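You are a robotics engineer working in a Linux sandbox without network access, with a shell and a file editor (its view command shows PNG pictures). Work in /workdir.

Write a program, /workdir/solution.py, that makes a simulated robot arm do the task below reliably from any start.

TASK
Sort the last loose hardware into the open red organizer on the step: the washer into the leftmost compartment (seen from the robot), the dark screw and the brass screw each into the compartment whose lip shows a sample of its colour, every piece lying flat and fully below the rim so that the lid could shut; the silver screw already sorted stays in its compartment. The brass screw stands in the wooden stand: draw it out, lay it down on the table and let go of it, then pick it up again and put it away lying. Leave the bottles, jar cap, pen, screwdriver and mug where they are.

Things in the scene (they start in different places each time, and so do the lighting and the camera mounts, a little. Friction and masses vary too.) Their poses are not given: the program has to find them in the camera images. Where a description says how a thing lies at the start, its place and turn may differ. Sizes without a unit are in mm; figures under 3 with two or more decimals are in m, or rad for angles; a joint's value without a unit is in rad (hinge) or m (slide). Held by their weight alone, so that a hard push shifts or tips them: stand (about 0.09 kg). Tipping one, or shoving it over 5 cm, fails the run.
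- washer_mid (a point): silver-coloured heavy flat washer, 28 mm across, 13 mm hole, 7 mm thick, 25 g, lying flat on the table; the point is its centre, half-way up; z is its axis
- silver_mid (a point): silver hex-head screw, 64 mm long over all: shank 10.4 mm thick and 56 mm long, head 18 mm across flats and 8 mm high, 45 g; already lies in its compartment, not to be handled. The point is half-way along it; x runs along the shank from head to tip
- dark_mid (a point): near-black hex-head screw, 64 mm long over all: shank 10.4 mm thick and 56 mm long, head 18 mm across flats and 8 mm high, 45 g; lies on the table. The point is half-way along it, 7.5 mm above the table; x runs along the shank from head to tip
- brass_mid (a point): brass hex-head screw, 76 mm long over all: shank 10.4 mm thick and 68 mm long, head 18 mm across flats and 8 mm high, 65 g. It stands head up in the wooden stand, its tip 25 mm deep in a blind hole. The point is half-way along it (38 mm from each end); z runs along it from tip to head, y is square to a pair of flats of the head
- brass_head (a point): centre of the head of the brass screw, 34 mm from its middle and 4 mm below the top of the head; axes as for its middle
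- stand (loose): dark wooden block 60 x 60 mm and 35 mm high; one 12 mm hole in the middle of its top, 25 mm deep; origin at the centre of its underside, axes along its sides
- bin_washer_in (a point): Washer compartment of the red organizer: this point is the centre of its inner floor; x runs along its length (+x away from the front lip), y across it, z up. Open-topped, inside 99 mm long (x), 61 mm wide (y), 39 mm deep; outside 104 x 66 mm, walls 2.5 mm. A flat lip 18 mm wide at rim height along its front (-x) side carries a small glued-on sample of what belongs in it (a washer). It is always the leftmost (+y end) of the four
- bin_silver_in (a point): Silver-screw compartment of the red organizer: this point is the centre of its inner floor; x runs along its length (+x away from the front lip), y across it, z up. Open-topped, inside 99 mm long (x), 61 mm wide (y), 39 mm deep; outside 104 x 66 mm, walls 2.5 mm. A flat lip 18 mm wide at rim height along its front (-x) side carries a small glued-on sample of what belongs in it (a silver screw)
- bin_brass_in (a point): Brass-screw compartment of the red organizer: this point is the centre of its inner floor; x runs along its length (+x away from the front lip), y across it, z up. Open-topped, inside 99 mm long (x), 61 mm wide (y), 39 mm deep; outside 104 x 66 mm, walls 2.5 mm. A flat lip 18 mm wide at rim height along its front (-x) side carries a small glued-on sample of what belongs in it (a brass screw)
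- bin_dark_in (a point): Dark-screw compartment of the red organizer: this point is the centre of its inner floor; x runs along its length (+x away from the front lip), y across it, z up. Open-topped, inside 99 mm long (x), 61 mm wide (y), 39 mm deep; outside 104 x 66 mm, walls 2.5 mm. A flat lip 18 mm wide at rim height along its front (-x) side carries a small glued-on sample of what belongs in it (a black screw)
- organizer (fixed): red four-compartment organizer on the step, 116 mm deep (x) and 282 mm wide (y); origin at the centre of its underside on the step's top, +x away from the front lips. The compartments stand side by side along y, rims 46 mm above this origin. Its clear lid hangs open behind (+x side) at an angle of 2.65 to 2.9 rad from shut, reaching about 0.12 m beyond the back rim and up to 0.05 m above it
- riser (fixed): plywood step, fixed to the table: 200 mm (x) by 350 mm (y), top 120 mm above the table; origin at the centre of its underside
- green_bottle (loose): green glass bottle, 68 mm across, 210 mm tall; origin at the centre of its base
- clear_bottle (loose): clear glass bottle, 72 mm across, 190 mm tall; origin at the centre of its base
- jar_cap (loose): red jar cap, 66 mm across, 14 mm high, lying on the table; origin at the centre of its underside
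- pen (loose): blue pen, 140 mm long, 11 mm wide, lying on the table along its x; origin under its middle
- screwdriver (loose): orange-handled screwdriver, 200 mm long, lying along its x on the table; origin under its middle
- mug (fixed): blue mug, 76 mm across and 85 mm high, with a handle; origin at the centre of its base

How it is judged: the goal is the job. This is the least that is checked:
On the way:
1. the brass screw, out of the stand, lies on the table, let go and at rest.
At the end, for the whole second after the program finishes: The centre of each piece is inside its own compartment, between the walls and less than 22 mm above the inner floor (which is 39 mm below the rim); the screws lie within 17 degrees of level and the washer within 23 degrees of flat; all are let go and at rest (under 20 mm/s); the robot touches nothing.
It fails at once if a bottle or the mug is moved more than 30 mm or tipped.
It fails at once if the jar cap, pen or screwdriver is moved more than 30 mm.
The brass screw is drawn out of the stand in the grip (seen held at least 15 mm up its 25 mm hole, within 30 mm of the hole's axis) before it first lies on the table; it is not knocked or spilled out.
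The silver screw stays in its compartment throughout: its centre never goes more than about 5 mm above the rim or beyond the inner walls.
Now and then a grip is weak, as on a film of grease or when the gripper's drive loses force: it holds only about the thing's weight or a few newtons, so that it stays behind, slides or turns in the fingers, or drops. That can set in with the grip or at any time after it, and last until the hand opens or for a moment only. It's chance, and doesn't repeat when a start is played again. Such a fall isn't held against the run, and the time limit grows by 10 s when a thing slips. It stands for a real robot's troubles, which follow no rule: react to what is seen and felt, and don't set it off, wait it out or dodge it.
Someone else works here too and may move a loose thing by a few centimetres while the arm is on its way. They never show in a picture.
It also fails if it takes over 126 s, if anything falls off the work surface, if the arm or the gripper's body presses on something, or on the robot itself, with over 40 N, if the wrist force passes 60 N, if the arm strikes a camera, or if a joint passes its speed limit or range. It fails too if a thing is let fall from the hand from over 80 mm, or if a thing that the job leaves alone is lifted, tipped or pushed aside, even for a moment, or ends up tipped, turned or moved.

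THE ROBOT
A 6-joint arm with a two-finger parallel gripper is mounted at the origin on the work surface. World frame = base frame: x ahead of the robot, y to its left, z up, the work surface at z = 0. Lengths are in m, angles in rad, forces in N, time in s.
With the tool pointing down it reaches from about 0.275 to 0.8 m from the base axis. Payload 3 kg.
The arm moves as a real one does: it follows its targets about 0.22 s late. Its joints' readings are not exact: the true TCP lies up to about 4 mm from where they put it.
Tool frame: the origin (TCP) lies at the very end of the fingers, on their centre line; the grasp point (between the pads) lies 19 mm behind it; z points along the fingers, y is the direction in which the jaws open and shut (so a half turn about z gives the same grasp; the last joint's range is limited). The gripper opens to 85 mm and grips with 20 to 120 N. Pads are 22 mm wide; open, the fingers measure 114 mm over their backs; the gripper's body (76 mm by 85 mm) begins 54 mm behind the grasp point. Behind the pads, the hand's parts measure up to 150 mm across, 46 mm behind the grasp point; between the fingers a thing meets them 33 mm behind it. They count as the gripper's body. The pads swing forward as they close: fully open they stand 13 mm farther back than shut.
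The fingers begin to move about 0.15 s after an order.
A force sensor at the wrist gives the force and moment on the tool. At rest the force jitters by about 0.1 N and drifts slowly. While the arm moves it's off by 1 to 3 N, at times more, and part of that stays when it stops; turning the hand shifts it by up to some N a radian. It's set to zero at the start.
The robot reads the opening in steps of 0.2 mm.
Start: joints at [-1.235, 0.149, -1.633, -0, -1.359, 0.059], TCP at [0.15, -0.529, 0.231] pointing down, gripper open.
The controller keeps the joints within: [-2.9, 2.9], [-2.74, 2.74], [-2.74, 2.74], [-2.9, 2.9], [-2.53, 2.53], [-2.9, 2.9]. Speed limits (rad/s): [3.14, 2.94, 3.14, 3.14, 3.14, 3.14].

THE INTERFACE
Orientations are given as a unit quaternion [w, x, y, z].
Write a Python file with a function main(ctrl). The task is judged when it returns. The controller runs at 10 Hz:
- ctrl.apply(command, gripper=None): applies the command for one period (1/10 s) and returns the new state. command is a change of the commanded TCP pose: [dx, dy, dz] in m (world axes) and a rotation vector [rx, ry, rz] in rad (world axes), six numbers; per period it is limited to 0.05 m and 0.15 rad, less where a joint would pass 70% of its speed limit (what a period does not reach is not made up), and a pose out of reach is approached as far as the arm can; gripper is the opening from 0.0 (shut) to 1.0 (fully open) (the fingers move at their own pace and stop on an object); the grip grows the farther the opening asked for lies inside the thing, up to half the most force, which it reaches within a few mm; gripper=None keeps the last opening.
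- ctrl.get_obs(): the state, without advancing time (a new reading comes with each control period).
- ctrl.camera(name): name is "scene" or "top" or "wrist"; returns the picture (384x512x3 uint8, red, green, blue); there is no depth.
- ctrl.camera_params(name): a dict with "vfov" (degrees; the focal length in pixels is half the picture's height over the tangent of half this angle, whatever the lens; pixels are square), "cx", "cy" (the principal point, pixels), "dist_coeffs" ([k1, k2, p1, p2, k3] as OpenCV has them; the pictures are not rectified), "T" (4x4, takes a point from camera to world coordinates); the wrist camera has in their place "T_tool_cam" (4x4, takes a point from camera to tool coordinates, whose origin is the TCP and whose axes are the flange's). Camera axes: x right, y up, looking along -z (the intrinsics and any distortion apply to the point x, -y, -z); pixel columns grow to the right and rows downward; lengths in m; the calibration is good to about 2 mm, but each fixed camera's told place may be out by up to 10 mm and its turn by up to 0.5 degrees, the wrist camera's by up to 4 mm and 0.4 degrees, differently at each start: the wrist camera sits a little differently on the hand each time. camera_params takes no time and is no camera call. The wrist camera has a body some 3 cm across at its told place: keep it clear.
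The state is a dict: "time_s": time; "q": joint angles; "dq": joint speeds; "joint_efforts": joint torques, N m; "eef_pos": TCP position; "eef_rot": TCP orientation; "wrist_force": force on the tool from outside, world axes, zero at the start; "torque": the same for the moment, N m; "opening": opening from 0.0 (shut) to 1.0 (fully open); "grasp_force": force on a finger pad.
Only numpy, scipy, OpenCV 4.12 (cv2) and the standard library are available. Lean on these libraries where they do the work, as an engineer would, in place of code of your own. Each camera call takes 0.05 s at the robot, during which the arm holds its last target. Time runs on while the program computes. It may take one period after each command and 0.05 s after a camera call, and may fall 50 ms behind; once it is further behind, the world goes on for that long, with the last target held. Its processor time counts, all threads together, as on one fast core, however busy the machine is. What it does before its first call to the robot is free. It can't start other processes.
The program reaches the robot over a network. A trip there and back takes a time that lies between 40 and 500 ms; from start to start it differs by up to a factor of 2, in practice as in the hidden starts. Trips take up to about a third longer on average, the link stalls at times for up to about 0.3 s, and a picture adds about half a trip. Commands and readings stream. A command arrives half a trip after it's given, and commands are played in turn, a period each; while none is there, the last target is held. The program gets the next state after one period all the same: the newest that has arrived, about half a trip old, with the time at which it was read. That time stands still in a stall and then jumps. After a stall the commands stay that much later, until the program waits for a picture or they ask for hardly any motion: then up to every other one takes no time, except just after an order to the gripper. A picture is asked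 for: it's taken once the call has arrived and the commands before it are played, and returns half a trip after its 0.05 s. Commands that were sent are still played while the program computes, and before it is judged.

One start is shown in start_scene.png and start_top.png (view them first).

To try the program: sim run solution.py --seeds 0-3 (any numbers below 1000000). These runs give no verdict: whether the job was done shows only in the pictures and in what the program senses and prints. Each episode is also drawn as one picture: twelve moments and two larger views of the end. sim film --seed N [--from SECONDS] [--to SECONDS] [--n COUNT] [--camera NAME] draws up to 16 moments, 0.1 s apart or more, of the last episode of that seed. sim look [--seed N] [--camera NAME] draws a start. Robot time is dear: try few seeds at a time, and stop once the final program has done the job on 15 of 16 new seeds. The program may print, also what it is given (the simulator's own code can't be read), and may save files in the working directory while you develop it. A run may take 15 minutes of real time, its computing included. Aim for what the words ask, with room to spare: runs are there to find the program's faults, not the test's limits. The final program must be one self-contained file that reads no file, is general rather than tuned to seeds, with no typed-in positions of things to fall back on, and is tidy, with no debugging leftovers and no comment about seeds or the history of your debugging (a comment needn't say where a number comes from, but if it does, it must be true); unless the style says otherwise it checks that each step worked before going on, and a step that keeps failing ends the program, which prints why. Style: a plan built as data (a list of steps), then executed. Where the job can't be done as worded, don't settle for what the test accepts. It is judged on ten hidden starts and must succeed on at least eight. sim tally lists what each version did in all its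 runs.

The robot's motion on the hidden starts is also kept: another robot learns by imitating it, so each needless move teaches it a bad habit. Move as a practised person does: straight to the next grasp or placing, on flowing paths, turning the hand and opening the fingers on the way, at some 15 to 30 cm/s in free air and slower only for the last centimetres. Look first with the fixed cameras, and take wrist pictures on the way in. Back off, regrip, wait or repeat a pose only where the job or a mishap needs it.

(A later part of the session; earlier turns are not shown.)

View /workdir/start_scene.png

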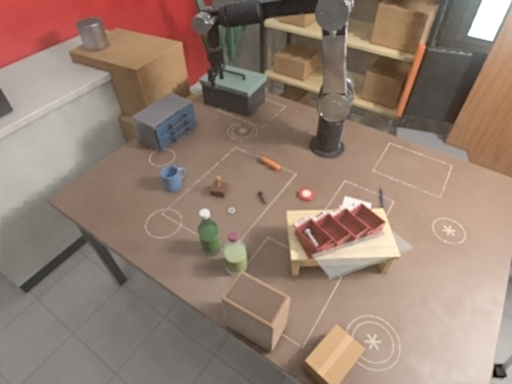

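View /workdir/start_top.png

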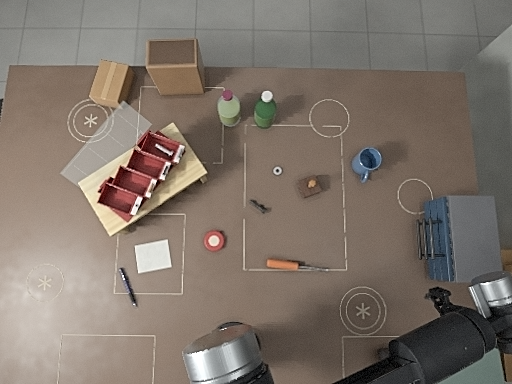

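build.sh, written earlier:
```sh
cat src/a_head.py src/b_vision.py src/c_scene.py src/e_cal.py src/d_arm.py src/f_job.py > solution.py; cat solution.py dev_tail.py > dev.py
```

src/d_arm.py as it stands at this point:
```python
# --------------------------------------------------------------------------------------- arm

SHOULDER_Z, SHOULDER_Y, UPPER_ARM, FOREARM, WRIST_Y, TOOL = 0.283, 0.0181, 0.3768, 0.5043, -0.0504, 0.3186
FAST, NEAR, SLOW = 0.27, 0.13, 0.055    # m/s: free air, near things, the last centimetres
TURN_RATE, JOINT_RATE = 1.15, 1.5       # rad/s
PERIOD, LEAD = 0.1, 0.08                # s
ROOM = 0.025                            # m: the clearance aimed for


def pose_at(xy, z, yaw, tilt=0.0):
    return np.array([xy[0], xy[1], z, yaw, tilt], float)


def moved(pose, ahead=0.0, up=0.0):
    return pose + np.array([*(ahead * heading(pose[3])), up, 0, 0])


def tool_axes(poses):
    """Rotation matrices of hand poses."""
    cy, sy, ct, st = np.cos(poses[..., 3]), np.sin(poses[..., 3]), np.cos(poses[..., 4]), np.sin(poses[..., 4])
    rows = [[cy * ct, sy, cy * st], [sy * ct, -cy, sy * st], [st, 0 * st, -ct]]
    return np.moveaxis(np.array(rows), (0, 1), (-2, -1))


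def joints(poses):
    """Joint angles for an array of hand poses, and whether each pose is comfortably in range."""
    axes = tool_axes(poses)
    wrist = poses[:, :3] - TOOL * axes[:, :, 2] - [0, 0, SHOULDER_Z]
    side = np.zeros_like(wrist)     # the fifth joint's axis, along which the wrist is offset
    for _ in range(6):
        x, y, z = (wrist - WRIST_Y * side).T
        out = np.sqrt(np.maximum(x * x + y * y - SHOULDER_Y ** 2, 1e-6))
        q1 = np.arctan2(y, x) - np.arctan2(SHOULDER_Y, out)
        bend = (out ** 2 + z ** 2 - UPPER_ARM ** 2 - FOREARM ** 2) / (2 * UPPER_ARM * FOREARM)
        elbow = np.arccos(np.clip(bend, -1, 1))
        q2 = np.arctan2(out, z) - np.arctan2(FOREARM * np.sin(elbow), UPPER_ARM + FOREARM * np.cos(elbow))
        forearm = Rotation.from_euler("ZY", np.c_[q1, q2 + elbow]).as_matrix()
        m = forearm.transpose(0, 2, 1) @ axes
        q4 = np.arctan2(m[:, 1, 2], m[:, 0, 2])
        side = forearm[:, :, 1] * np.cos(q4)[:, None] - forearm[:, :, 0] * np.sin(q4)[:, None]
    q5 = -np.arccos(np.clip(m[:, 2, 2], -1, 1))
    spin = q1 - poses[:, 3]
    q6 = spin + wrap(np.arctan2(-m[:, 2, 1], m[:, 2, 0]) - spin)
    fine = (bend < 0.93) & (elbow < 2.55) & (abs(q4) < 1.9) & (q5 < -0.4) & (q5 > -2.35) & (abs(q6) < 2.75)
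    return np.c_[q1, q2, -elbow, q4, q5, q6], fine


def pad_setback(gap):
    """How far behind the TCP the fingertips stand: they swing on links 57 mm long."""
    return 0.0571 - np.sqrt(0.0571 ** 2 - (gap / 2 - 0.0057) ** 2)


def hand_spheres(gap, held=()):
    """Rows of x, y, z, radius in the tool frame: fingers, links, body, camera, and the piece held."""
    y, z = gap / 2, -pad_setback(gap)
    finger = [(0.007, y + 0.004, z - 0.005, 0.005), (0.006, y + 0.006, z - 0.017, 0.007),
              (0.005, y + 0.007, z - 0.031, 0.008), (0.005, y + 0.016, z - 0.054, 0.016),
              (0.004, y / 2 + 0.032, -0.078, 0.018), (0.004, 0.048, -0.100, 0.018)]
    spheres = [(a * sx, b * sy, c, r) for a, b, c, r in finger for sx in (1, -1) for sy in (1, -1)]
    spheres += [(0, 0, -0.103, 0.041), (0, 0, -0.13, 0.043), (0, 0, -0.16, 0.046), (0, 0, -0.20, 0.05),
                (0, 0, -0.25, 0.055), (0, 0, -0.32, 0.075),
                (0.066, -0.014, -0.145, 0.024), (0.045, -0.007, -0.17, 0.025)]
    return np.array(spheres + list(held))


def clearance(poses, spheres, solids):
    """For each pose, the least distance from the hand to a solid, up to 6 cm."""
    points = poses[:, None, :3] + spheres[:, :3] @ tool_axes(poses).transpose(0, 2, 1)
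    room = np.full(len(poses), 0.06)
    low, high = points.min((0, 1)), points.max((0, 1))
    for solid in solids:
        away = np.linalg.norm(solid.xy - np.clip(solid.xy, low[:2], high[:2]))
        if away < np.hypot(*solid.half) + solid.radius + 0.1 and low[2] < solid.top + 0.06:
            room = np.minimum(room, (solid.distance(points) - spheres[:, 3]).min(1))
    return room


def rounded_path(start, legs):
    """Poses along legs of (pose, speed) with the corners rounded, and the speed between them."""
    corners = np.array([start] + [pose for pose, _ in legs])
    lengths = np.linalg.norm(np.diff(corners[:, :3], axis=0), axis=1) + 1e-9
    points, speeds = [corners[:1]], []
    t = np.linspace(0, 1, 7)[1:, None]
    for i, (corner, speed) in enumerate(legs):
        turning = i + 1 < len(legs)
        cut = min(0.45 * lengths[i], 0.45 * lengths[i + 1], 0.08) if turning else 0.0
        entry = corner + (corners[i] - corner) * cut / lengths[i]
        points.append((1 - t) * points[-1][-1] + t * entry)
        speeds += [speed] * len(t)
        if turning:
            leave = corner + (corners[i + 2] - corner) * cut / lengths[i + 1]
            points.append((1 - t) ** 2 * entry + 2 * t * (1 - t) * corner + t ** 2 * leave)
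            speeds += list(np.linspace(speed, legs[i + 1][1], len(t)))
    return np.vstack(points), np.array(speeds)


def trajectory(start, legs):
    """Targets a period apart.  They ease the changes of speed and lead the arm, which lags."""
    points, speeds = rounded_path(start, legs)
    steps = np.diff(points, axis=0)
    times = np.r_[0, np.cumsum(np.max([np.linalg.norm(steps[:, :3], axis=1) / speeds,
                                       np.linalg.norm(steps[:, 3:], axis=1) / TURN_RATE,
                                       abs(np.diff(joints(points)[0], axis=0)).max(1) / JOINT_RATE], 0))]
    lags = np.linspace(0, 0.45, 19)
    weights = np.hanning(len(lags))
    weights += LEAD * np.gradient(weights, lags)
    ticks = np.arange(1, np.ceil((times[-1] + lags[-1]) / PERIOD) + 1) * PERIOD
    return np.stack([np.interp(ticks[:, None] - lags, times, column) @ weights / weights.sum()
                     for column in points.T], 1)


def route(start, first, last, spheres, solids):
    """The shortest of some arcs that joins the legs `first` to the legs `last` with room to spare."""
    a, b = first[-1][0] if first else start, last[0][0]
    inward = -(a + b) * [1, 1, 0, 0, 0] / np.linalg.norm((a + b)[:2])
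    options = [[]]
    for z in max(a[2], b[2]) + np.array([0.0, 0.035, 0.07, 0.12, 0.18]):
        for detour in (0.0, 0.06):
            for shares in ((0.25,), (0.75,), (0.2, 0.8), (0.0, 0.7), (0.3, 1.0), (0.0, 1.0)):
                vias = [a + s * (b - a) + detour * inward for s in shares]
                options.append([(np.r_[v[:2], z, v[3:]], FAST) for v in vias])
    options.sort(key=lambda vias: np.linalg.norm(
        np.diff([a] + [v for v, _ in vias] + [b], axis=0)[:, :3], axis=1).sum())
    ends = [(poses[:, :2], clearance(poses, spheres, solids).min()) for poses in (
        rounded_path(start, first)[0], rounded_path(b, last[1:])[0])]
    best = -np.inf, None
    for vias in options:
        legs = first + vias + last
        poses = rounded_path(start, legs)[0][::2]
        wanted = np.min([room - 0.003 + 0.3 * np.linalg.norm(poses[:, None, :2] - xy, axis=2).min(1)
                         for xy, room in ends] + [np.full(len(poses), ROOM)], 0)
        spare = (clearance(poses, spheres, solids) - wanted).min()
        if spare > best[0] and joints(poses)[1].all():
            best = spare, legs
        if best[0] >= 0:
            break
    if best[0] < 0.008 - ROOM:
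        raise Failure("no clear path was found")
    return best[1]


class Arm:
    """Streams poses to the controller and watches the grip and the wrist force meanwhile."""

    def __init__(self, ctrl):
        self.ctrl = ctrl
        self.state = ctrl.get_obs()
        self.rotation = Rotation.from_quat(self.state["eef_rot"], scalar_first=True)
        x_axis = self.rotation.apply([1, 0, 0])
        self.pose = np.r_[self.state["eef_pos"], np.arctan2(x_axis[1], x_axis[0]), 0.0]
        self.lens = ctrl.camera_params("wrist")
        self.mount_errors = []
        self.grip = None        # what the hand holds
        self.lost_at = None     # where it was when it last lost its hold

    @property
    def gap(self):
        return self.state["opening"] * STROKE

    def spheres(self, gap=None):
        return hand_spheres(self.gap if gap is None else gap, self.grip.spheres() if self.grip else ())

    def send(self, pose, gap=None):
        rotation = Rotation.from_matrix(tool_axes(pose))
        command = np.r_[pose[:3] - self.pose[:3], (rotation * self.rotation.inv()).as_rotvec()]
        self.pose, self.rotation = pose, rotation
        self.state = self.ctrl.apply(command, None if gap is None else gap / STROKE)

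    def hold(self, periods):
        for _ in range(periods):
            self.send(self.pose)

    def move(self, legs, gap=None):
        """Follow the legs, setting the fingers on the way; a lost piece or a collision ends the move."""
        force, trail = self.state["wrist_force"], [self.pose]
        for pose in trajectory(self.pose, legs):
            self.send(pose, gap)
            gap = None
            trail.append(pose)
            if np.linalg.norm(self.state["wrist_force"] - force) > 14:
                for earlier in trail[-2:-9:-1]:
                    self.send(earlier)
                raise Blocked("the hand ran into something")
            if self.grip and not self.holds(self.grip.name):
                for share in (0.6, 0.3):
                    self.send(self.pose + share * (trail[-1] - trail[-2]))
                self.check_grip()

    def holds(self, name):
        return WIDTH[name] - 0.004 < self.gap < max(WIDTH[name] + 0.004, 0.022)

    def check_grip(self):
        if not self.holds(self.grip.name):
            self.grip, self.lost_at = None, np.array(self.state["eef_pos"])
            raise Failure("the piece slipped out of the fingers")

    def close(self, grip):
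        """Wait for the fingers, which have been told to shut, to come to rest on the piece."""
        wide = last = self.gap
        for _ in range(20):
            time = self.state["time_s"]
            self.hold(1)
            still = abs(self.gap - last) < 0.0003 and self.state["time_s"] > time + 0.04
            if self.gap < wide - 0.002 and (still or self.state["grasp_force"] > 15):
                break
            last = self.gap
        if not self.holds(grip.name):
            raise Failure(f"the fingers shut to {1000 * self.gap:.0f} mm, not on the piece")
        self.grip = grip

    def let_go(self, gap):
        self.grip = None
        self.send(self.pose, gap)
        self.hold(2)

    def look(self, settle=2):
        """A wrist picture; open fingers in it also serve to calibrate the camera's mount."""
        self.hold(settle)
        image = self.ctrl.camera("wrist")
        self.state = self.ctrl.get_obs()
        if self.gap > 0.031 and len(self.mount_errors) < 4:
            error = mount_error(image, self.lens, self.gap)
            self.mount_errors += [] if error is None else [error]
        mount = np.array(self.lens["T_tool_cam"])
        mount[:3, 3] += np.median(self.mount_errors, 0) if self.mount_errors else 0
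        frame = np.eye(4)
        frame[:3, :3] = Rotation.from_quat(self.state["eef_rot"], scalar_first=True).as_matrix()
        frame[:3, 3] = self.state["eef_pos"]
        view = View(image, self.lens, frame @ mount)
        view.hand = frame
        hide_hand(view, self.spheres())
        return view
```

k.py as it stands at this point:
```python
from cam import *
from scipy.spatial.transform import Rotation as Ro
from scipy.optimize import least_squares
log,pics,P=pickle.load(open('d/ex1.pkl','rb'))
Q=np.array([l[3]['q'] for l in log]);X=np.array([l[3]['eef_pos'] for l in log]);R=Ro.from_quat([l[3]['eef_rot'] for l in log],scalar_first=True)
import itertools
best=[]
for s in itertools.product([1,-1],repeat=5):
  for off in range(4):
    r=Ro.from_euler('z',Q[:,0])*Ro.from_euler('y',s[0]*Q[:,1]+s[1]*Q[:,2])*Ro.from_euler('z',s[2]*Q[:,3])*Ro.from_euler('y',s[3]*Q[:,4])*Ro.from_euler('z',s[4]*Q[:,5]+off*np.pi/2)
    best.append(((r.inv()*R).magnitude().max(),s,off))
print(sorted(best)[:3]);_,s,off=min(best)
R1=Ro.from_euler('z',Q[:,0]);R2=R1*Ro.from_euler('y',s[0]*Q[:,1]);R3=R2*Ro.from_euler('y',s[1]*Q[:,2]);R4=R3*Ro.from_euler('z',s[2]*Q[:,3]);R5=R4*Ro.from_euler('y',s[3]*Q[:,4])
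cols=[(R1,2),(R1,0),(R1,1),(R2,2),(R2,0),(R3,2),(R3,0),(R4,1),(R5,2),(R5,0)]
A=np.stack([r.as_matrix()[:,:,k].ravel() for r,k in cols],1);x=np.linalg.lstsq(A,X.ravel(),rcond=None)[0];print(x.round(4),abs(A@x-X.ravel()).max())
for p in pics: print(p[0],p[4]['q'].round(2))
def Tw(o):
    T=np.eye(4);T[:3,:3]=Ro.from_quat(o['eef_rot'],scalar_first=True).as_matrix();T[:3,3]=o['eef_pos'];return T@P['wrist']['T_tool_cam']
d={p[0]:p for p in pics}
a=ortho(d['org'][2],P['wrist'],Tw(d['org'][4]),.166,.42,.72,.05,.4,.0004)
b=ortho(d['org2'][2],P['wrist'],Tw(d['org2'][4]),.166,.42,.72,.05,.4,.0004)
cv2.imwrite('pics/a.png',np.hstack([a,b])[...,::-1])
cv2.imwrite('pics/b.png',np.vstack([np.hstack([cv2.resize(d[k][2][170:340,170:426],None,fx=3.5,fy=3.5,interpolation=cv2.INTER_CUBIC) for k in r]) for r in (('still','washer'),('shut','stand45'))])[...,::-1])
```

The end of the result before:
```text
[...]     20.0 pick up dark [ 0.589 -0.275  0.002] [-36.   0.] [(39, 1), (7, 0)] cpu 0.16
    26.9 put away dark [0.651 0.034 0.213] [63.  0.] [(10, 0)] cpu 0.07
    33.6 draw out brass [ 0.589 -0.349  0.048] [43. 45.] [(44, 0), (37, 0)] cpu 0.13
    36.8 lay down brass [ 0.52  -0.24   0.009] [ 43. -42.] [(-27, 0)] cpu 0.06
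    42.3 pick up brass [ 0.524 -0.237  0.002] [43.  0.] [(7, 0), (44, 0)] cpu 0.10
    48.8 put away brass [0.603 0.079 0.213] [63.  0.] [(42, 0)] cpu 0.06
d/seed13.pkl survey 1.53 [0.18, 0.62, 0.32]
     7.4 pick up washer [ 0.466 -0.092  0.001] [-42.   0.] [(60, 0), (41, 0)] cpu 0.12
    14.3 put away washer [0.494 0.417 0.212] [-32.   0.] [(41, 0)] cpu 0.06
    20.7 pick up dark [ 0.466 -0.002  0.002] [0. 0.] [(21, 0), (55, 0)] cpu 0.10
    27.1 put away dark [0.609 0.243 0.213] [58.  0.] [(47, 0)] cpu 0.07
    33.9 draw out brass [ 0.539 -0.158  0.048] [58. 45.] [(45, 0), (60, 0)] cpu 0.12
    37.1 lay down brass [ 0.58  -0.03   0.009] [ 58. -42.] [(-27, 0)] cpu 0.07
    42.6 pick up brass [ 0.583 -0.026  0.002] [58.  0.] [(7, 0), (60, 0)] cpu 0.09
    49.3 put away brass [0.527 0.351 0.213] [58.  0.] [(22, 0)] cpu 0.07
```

```bash
cd /workdir; python3 - <<'E'
s=open('src/d_arm.py').read()
s=s.replace("rounded_path(start, first)[0], rounded_path(b, last[1:])[0])]","rounded_path(start, first)[0][-4:], rounded_path(b, last[1:])[0])]\n    free = max(len(rounded_path(start, first)[0]) - 1, 0)     # where the first legs end")
s=s.replace("free = max(len(rounded_path(start, first)[0]) - 1, 0)","free = len(rounded_path(start, first)[0]) - 1")
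s=s.replace("poses = rounded_path(start, legs)[0][::2]","poses = rounded_path(start, legs)[0][free::2]")
open('src/d_arm.py','w').write(s)
E
sh build.sh; python3 t_plan.py d/seed{0,2,7}.pkl | grep -E "lay|FAIL"; sim run dev.py --seeds 0-1
```

```text
    37.7 lay down brass [ 0.58  -0.18   0.009] [ 70. -42.] [(-27, 1)] cpu 0.08
    37.4 lay down brass [ 0.55  -0.3    0.009] [  4. -42.] [(-27, 0)] cpu 0.06
    37.1 lay down brass [ 0.55  -0.21   0.009] [ -5. -42.] [(-27, 0)] cpu 0.07
seed 0: ran (18.67 s, 0.21 s of it while the program computed)
  peaks (forces smoothed over 0.04 s; joint_speed as a share of its limit): {'wrist_N': 25.79, 'joint_speed': 0.27}
  printed:
       . ('brass', array([ 0.535, -0.294]), 0, 0.0, 0.14)
       . ('washer', array([ 0.514, -0.128]), 0, 0.0, 0.66)
       . ('dark', array([ 0.424, -0.164]), 96, 0.0, 0.39)
    1.0 survey table [ 0.15  -0.529  0.231 -1.294  0.   ] gap 85.0 F 0
       . ('washer', array([ 0.513, -0.13 ]), 0, 0.0, 0.77)
    7.3 s, pick up washer: the fingers shut to 24 mm, not on the piece
    7.9 s, pick up washer: the hand ran into something
       . ('washer', array([ 0.512, -0.128]), 0, 0.0, 0.73)
    12.1 s, pick up washer: the fingers shut to 24 mm, not on the piece
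    12.7 s, pick up washer: the hand ran into something
       . ('washer', array([ 0.514, -0.127]), 0, 0.0, 0.72)
    17.0 s, pick up washer: the fingers shut to 24 mm, not on the piece
    Stopping: 'pick up washer' cannot be done.
    log 08192
seed 1: ran (18.69 s, 0.49 s of it while the program computed)
  peaks (forces smoothed over 0.04 s; joint_speed as a share of its limit): {'wrist_N': 26.32, 'joint_speed': 0.27}
  printed:
       . ('brass', array([ 0.466, -0.259]), 0, 0.0, 0.22)
       . ('washer', array([ 0.499, -0.021]), 0, 0.0, 0.55)
       . ('dark', array([ 0.569, -0.224]), 120, 0.0, 0.44)
    0.9 survey table [ 0.15  -0.529  0.231 -1.294  0.   ] gap 85.0 F 0
       . ('washer', array([ 0.501, -0.018]), 0, 0.0, 0.67)
    7.4 s, pick up washer: the fingers shut to 24 mm, not on the piece
    7.9 s, pick up washer: the hand ran into something
       . ('washer', array([ 0.5  , -0.017]), 0, 0.0, 0.56)
    11.6 pick up washer [ 0.5   -0.017  0.    -0.391  0.   ] gap 25.6 F 19
    11.9 s, put away washer: the piece slipped out of the fingers
    13.1 s, pick up washer: the hand ran into something
       . ('washer', array([ 0.499, -0.015]), 0, 0.0, 0.64)
    17.0 s, pick up washer: the fingers shut to 24 mm, not on the piece
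    Stopping: 'pick up washer' cannot be done.
    log 85739
seed 0 drawn, picture: /workdir/pics/film_31_0.png
seed 1 drawn, picture: /workdir/pics/film_31_1.png
2 run
```

```bash
cd /workdir; cat > lg.py <<'E'
import pickle,sys,numpy as np
np.set_printoptions(precision=1,suppress=True,linewidth=200)
d=pickle.load(open(f'd/run_{sys.argv[1]}.pkl','rb'));p=d['pics'][0][2]['eef_pos'].copy()
for c,g,o in d['log']:
    p+=c[:3]
    if float(sys.argv[2])<=o['time_s']<=float(sys.argv[3]): print('%.2f'%o['time_s'],p*1e3,o['eef_pos']*1e3,g and round(g,2),'gap %.1f F %.1f'%(o['opening']*85,o['grasp_force']),o['wrist_force'])
E
cat > pv.py <<'E'
import pickle,sys,numpy as np,cv2
ims=[]
for n in sys.argv[1:]:
    d=pickle.load(open(f'd/run_{n}.pkl','rb'))
    for c,im,o,_ in d['pics'][2:]:
        im=im.copy();cv2.putText(im,'%s %.1f'%(n,o['time_s']),(4,18),0,.6,(255,255,0),2);ims.append(im)
while len(ims)%4: ims.append(ims[0]*0)
cv2.imwrite('pics/a.png',np.vstack([np.hstack(ims[i:i+4]) for i in range(0,len(ims),4)])[...,::-1])
E
python3 lg.py 08192 5.6 9; python3 lg.py 85739 10.5 13.3
```

```text
5.61 [ 513.6 -130.6   14.2] [ 500.  -109.6   73.9] None gap 50.1 F 0.0 [-0.5  0.4  0.4]
5.72 [ 513.4 -130.3    7.2] [ 502.5 -110.2   69.4] None gap 50.1 F 0.0 [ 0.2 -0.5  1.2]
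5.79 [ 513.4 -130.2    2.9] [ 504.8 -112.1   64.7] None gap 50.1 F 0.0 [-0.2 -0.8  1.1]
5.91 [ 513.4 -130.2    0.9] [ 508.9 -117.3   53.5] None gap 50.1 F 0.0 [ 0.1 -0.7  0.6]
5.99 [ 513.4 -130.2    1. ] [ 511.5 -121.    44.1] None gap 50.1 F 0.0 [0.7 0.6 0.7]
6.09 [ 513.4 -130.2    1.3] [ 513.5 -124.2   32.6] None gap 50.1 F 0.0 [ 0.   0.4 -0.1]
6.21 [ 513.4 -130.2    1.4] [ 514.5 -126.2   20.4] None gap 50.1 F 0.0 [-1.3 -0.5  0.1]
6.26 [ 513.4 -130.2    1.4] [ 514.9 -127.1   16.3] 0.0 gap 50.1 F 0.0 [-1.5 -0.6  0. ]
6.42 [ 513.4 -130.2    1.4] [ 515.7 -129.6    7.5] None gap 50.1 F 0.0 [-1.2 -0.2 -0.6]
6.52 [ 513.4 -130.2    1.4] [ 516.  -130.4    5.2] None gap 50.1 F 0.0 [-1.1 -0.4 -0.3]
6.60 [ 513.4 -130.2    1.4] [ 516.  -130.8    4.3] None gap 50.1 F 0.0 [-0.7 -0.2 -0.1]
6.72 [ 513.4 -130.2    1.4] [ 516.  -131.1    3.9] None gap 50.1 F 0.0 [-0.2  0.   0.3]
6.82 [ 513.4 -130.2    1.4] [ 514.9 -131.     3.1] None gap 47.6 F 0.0 [-0.6 -0.1 -0.3]
6.91 [ 513.4 -130.2    1.4] [ 514.2 -130.9    2.6] None gap 34.4 F 0.0 [-0.9  0.3  0.1]
7.01 [ 513.4 -130.2    1.4] [ 514.2 -130.9    2.7] None gap 23.6 F 57.7 [-2.5  0.8 24.2]
7.11 [ 513.4 -130.2    1.4] [ 514.2 -130.9    2.7] 0.59 gap 23.3 F 57.6 [-3.1  1.1 25.5]
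7.22 [ 513.4 -130.2    1.4] [ 514.2 -130.9    2.7] None gap 23.3 F 57.6 [-3.   1.  25.6]
7.28 [ 513.4 -130.2    1.4] [ 514.2 -130.9    2.7] None gap 23.3 F 57.6 [-2.9  1.  25.5]
7.42 [ 513.4 -130.2    2.3] [ 514.2 -130.9    2.7] 0.59 gap 23.3 F 57.6 [-3.1  1.  25.5]
7.52 [ 513.4 -130.2    8.4] [ 514.1 -130.9    2.7] None gap 23.3 F 57.6 [-3.   0.9 25.6]
7.61 [ 513.2 -130.1   20.8] [ 514.1 -130.9    2.5] None gap 24.7 F 22.7 [ 1.5 -0.4 11.6]
7.72 [ 513.4 -130.2    8.4] [ 513.9 -130.9    2.3] None gap 40.2 F 0.0 [-0.5  0.3 -0.2]
7.83 [ 513.4 -130.2    2.3] [ 513.8 -130.8    2.3] None gap 49.9 F 0.0 [-0.5  0.2 -0.2]
7.92 [ 513.4 -130.2    1.4] [ 513.7 -130.8    2.2] None gap 50.1 F 0.0 [-0.5  0.3 -0.1]
8.02 [ 513.4 -130.2    2.3] [ 513.7 -130.8    2.2] 0.59 gap 50.1 F 0.0 [-0.5  0.   0. ]
8.06 [ 513.4 -130.2    8.4] [ 513.3 -130.7    2.4] None gap 50.1 F 0.0 [-0.2  0.2 -1.2]
8.20 [ 513.2 -130.1   20.8] [ 511.2 -130.3    8.9] None gap 50.1 F 0.0 [-1.3  0.2  0.7]
8.32 [ 511.2 -129.    36.8] [ 511.6 -130.4    9.5] None gap 50.1 F 0.0 [-1.2 -0.7  0. ]
8.42 [ 504.3 -124.8   55.6] [ 513.8 -130.8    8.8] None gap 50.1 F 0.0 [-0.7 -0.1  0.4]
8.51 [ 494.9 -119.3   72.4] [ 514.1 -130.9    6.5] None gap 50.1 F 0.0 [-0.6  0.7 -0.2]
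8.60 [ 490.7 -116.8   78.6] [ 513.8 -130.8    5.6] None gap 50.1 F 0.0 [-0.5 -0.1  0.1]
8.69 [ 491.3 -117.2   77.3] [ 513.4 -130.8    5.8] None gap 50.1 F 0.0 [-0.5 -0.3 -0.9]
8.79 [ 491.9 -117.5   76.4] [ 510.2 -130.1   12.1] None gap 50.1 F 0.0 [ 0.2  0.  -1. ]
8.86 [ 491.9 -117.5   76.4] [ 509.3 -130.    21.3] None gap 50.1 F 0.0 [-1.5 -0.  -2.3]
9.00 [ 491.9 -117.5   76.4] [ 507.8 -129.7   48.3] None gap 50.1 F 0.0 [-0.3 -1.2  1.2]
10.53 [499.8 -16.6   1.8] [490.5 -11.   49.1] None gap 50.1 F 0.0 [ 0.3  0.  -0.3]
10.63 [499.8 -16.6  -0.1] [495.3 -13.6  38.4] None gap 50.1 F 0.0 [ 0.8  0.1 -0.7]
10.72 [499.8 -16.6   0. ] [497.7 -15.2  28.1] None gap 50.1 F 0.0 [ 0.1  0.3 -0.3]
10.77 [499.8 -16.6   0.4] [498.3 -15.7  23.6] None gap 50.1 F 0.0 [-0.5  1.  -0.6]
10.93 [499.8 -16.6   0.4] [500.2 -16.5  10.9] None gap 50.1 F 0.0 [0.6 0.5 0. ]
11.03 [499.8 -16.6   0.4] [501.1 -16.6   6. ] 0.0 gap 50.1 F 0.0 [-0.   0.3  0.4]
11.13 [499.8 -16.6   0.4] [501.6 -16.6   3.6] None gap 50.1 F 0.0 [ 0.2  0.6 -0.2]
11.22 [499.8 -16.6   0.4] [501.8 -16.6   2.8] None gap 50.1 F 0.0 [0.2 0.5 0.1]
11.33 [499.8 -16.6   0.4] [502.  -16.6   2.6] None gap 50.1 F 0.0 [0.2 0.5 0.1]
11.43 [499.8 -16.6   0.4] [502.1 -16.6   2.5] None gap 48.5 F 0.0 [ 0.4  0.4 -0.1]
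11.51 [499.8 -16.6   0.4] [501.9 -16.6   2.3] None gap 36.7 F 0.0 [ 0.6  0.1 -0.3]
11.58 [499.8 -16.6   0.4] [501.  -16.6   1.8] None gap 25.6 F 19.1 [-0.1  0.8 13.8]
11.70 [499.8 -16.6   1.4] [501.2 -16.6   1.9] None gap 23.8 F 57.5 [-1.   0.8 26.3]
11.82 [499.8 -16.6   1.9] [501.2 -16.6   1.9] None gap 23.8 F 57.5 [-1.   0.9 26.2]
11.88 [499.8 -16.6   2.2] [501.2 -16.6   1.9] None gap 23.8 F 57.5 [-1.   0.9 26.2]
11.98 [499.8 -16.6   3.2] [501.2 -16.6   1.9] 0.59 gap 23.8 F 57.5 [-0.9  0.9 26.2]
12.13 [499.8 -16.6   9.3] [501.2 -16.6   1.9] None gap 23.8 F 57.5 [-1.1  0.9 26.2]
12.23 [499.6 -16.5  21.7] [501.2 -16.6   1.9] None gap 23.8 F 57.5 [-1.   0.9 26.2]
12.32 [497.5 -15.6  37.7] [501.2 -16.6   1.9] None gap 23.8 F 57.5 [-0.9  0.9 26.2]
12.41 [489.9 -12.5  56.4] [501.2 -16.6   1.9] None gap 23.8 F 57.5 [-1.1  0.9 26.3]
12.52 [479.9  -8.3  72.8] [500.9 -16.6   1.7] None gap 38.3 F 0.0 [0.7 0.5 1. ]
12.62 [489.9 -12.5  56.4] [498.5 -16.7   5.1] None gap 49.9 F 0.0 [ 0.1  0.5 -0.6]
12.72 [497.5 -15.6  37.7] [497.1 -16.7  14.2] None gap 50.1 F 0.0 [-0.4 -0.5  0.7]
12.82 [499.6 -16.5  21.7] [496.4 -16.8  29.4] None gap 50.1 F 0.0 [ 0.8  0.5 -0.2]
12.93 [499.8 -16.6   9.3] [493.1 -16.7  48.7] None gap 50.1 F 0.0 [1.8 0.5 1.7]
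13.01 [499.8 -16.6   3.2] [489.5 -15.7  59.6] None gap 50.1 F 0.0 [-0.6 -0.3  2.2]
13.11 [499.8 -16.6   2.2] [489.  -15.3  59.9] None gap 50.1 F 0.0 [-0.1  1.5  2.2]
13.22 [499.8 -16.6   3.2] [491.3 -15.3  45. ] 0.59 gap 50.1 F 0.0 [1.6 0.2 0.8]
```

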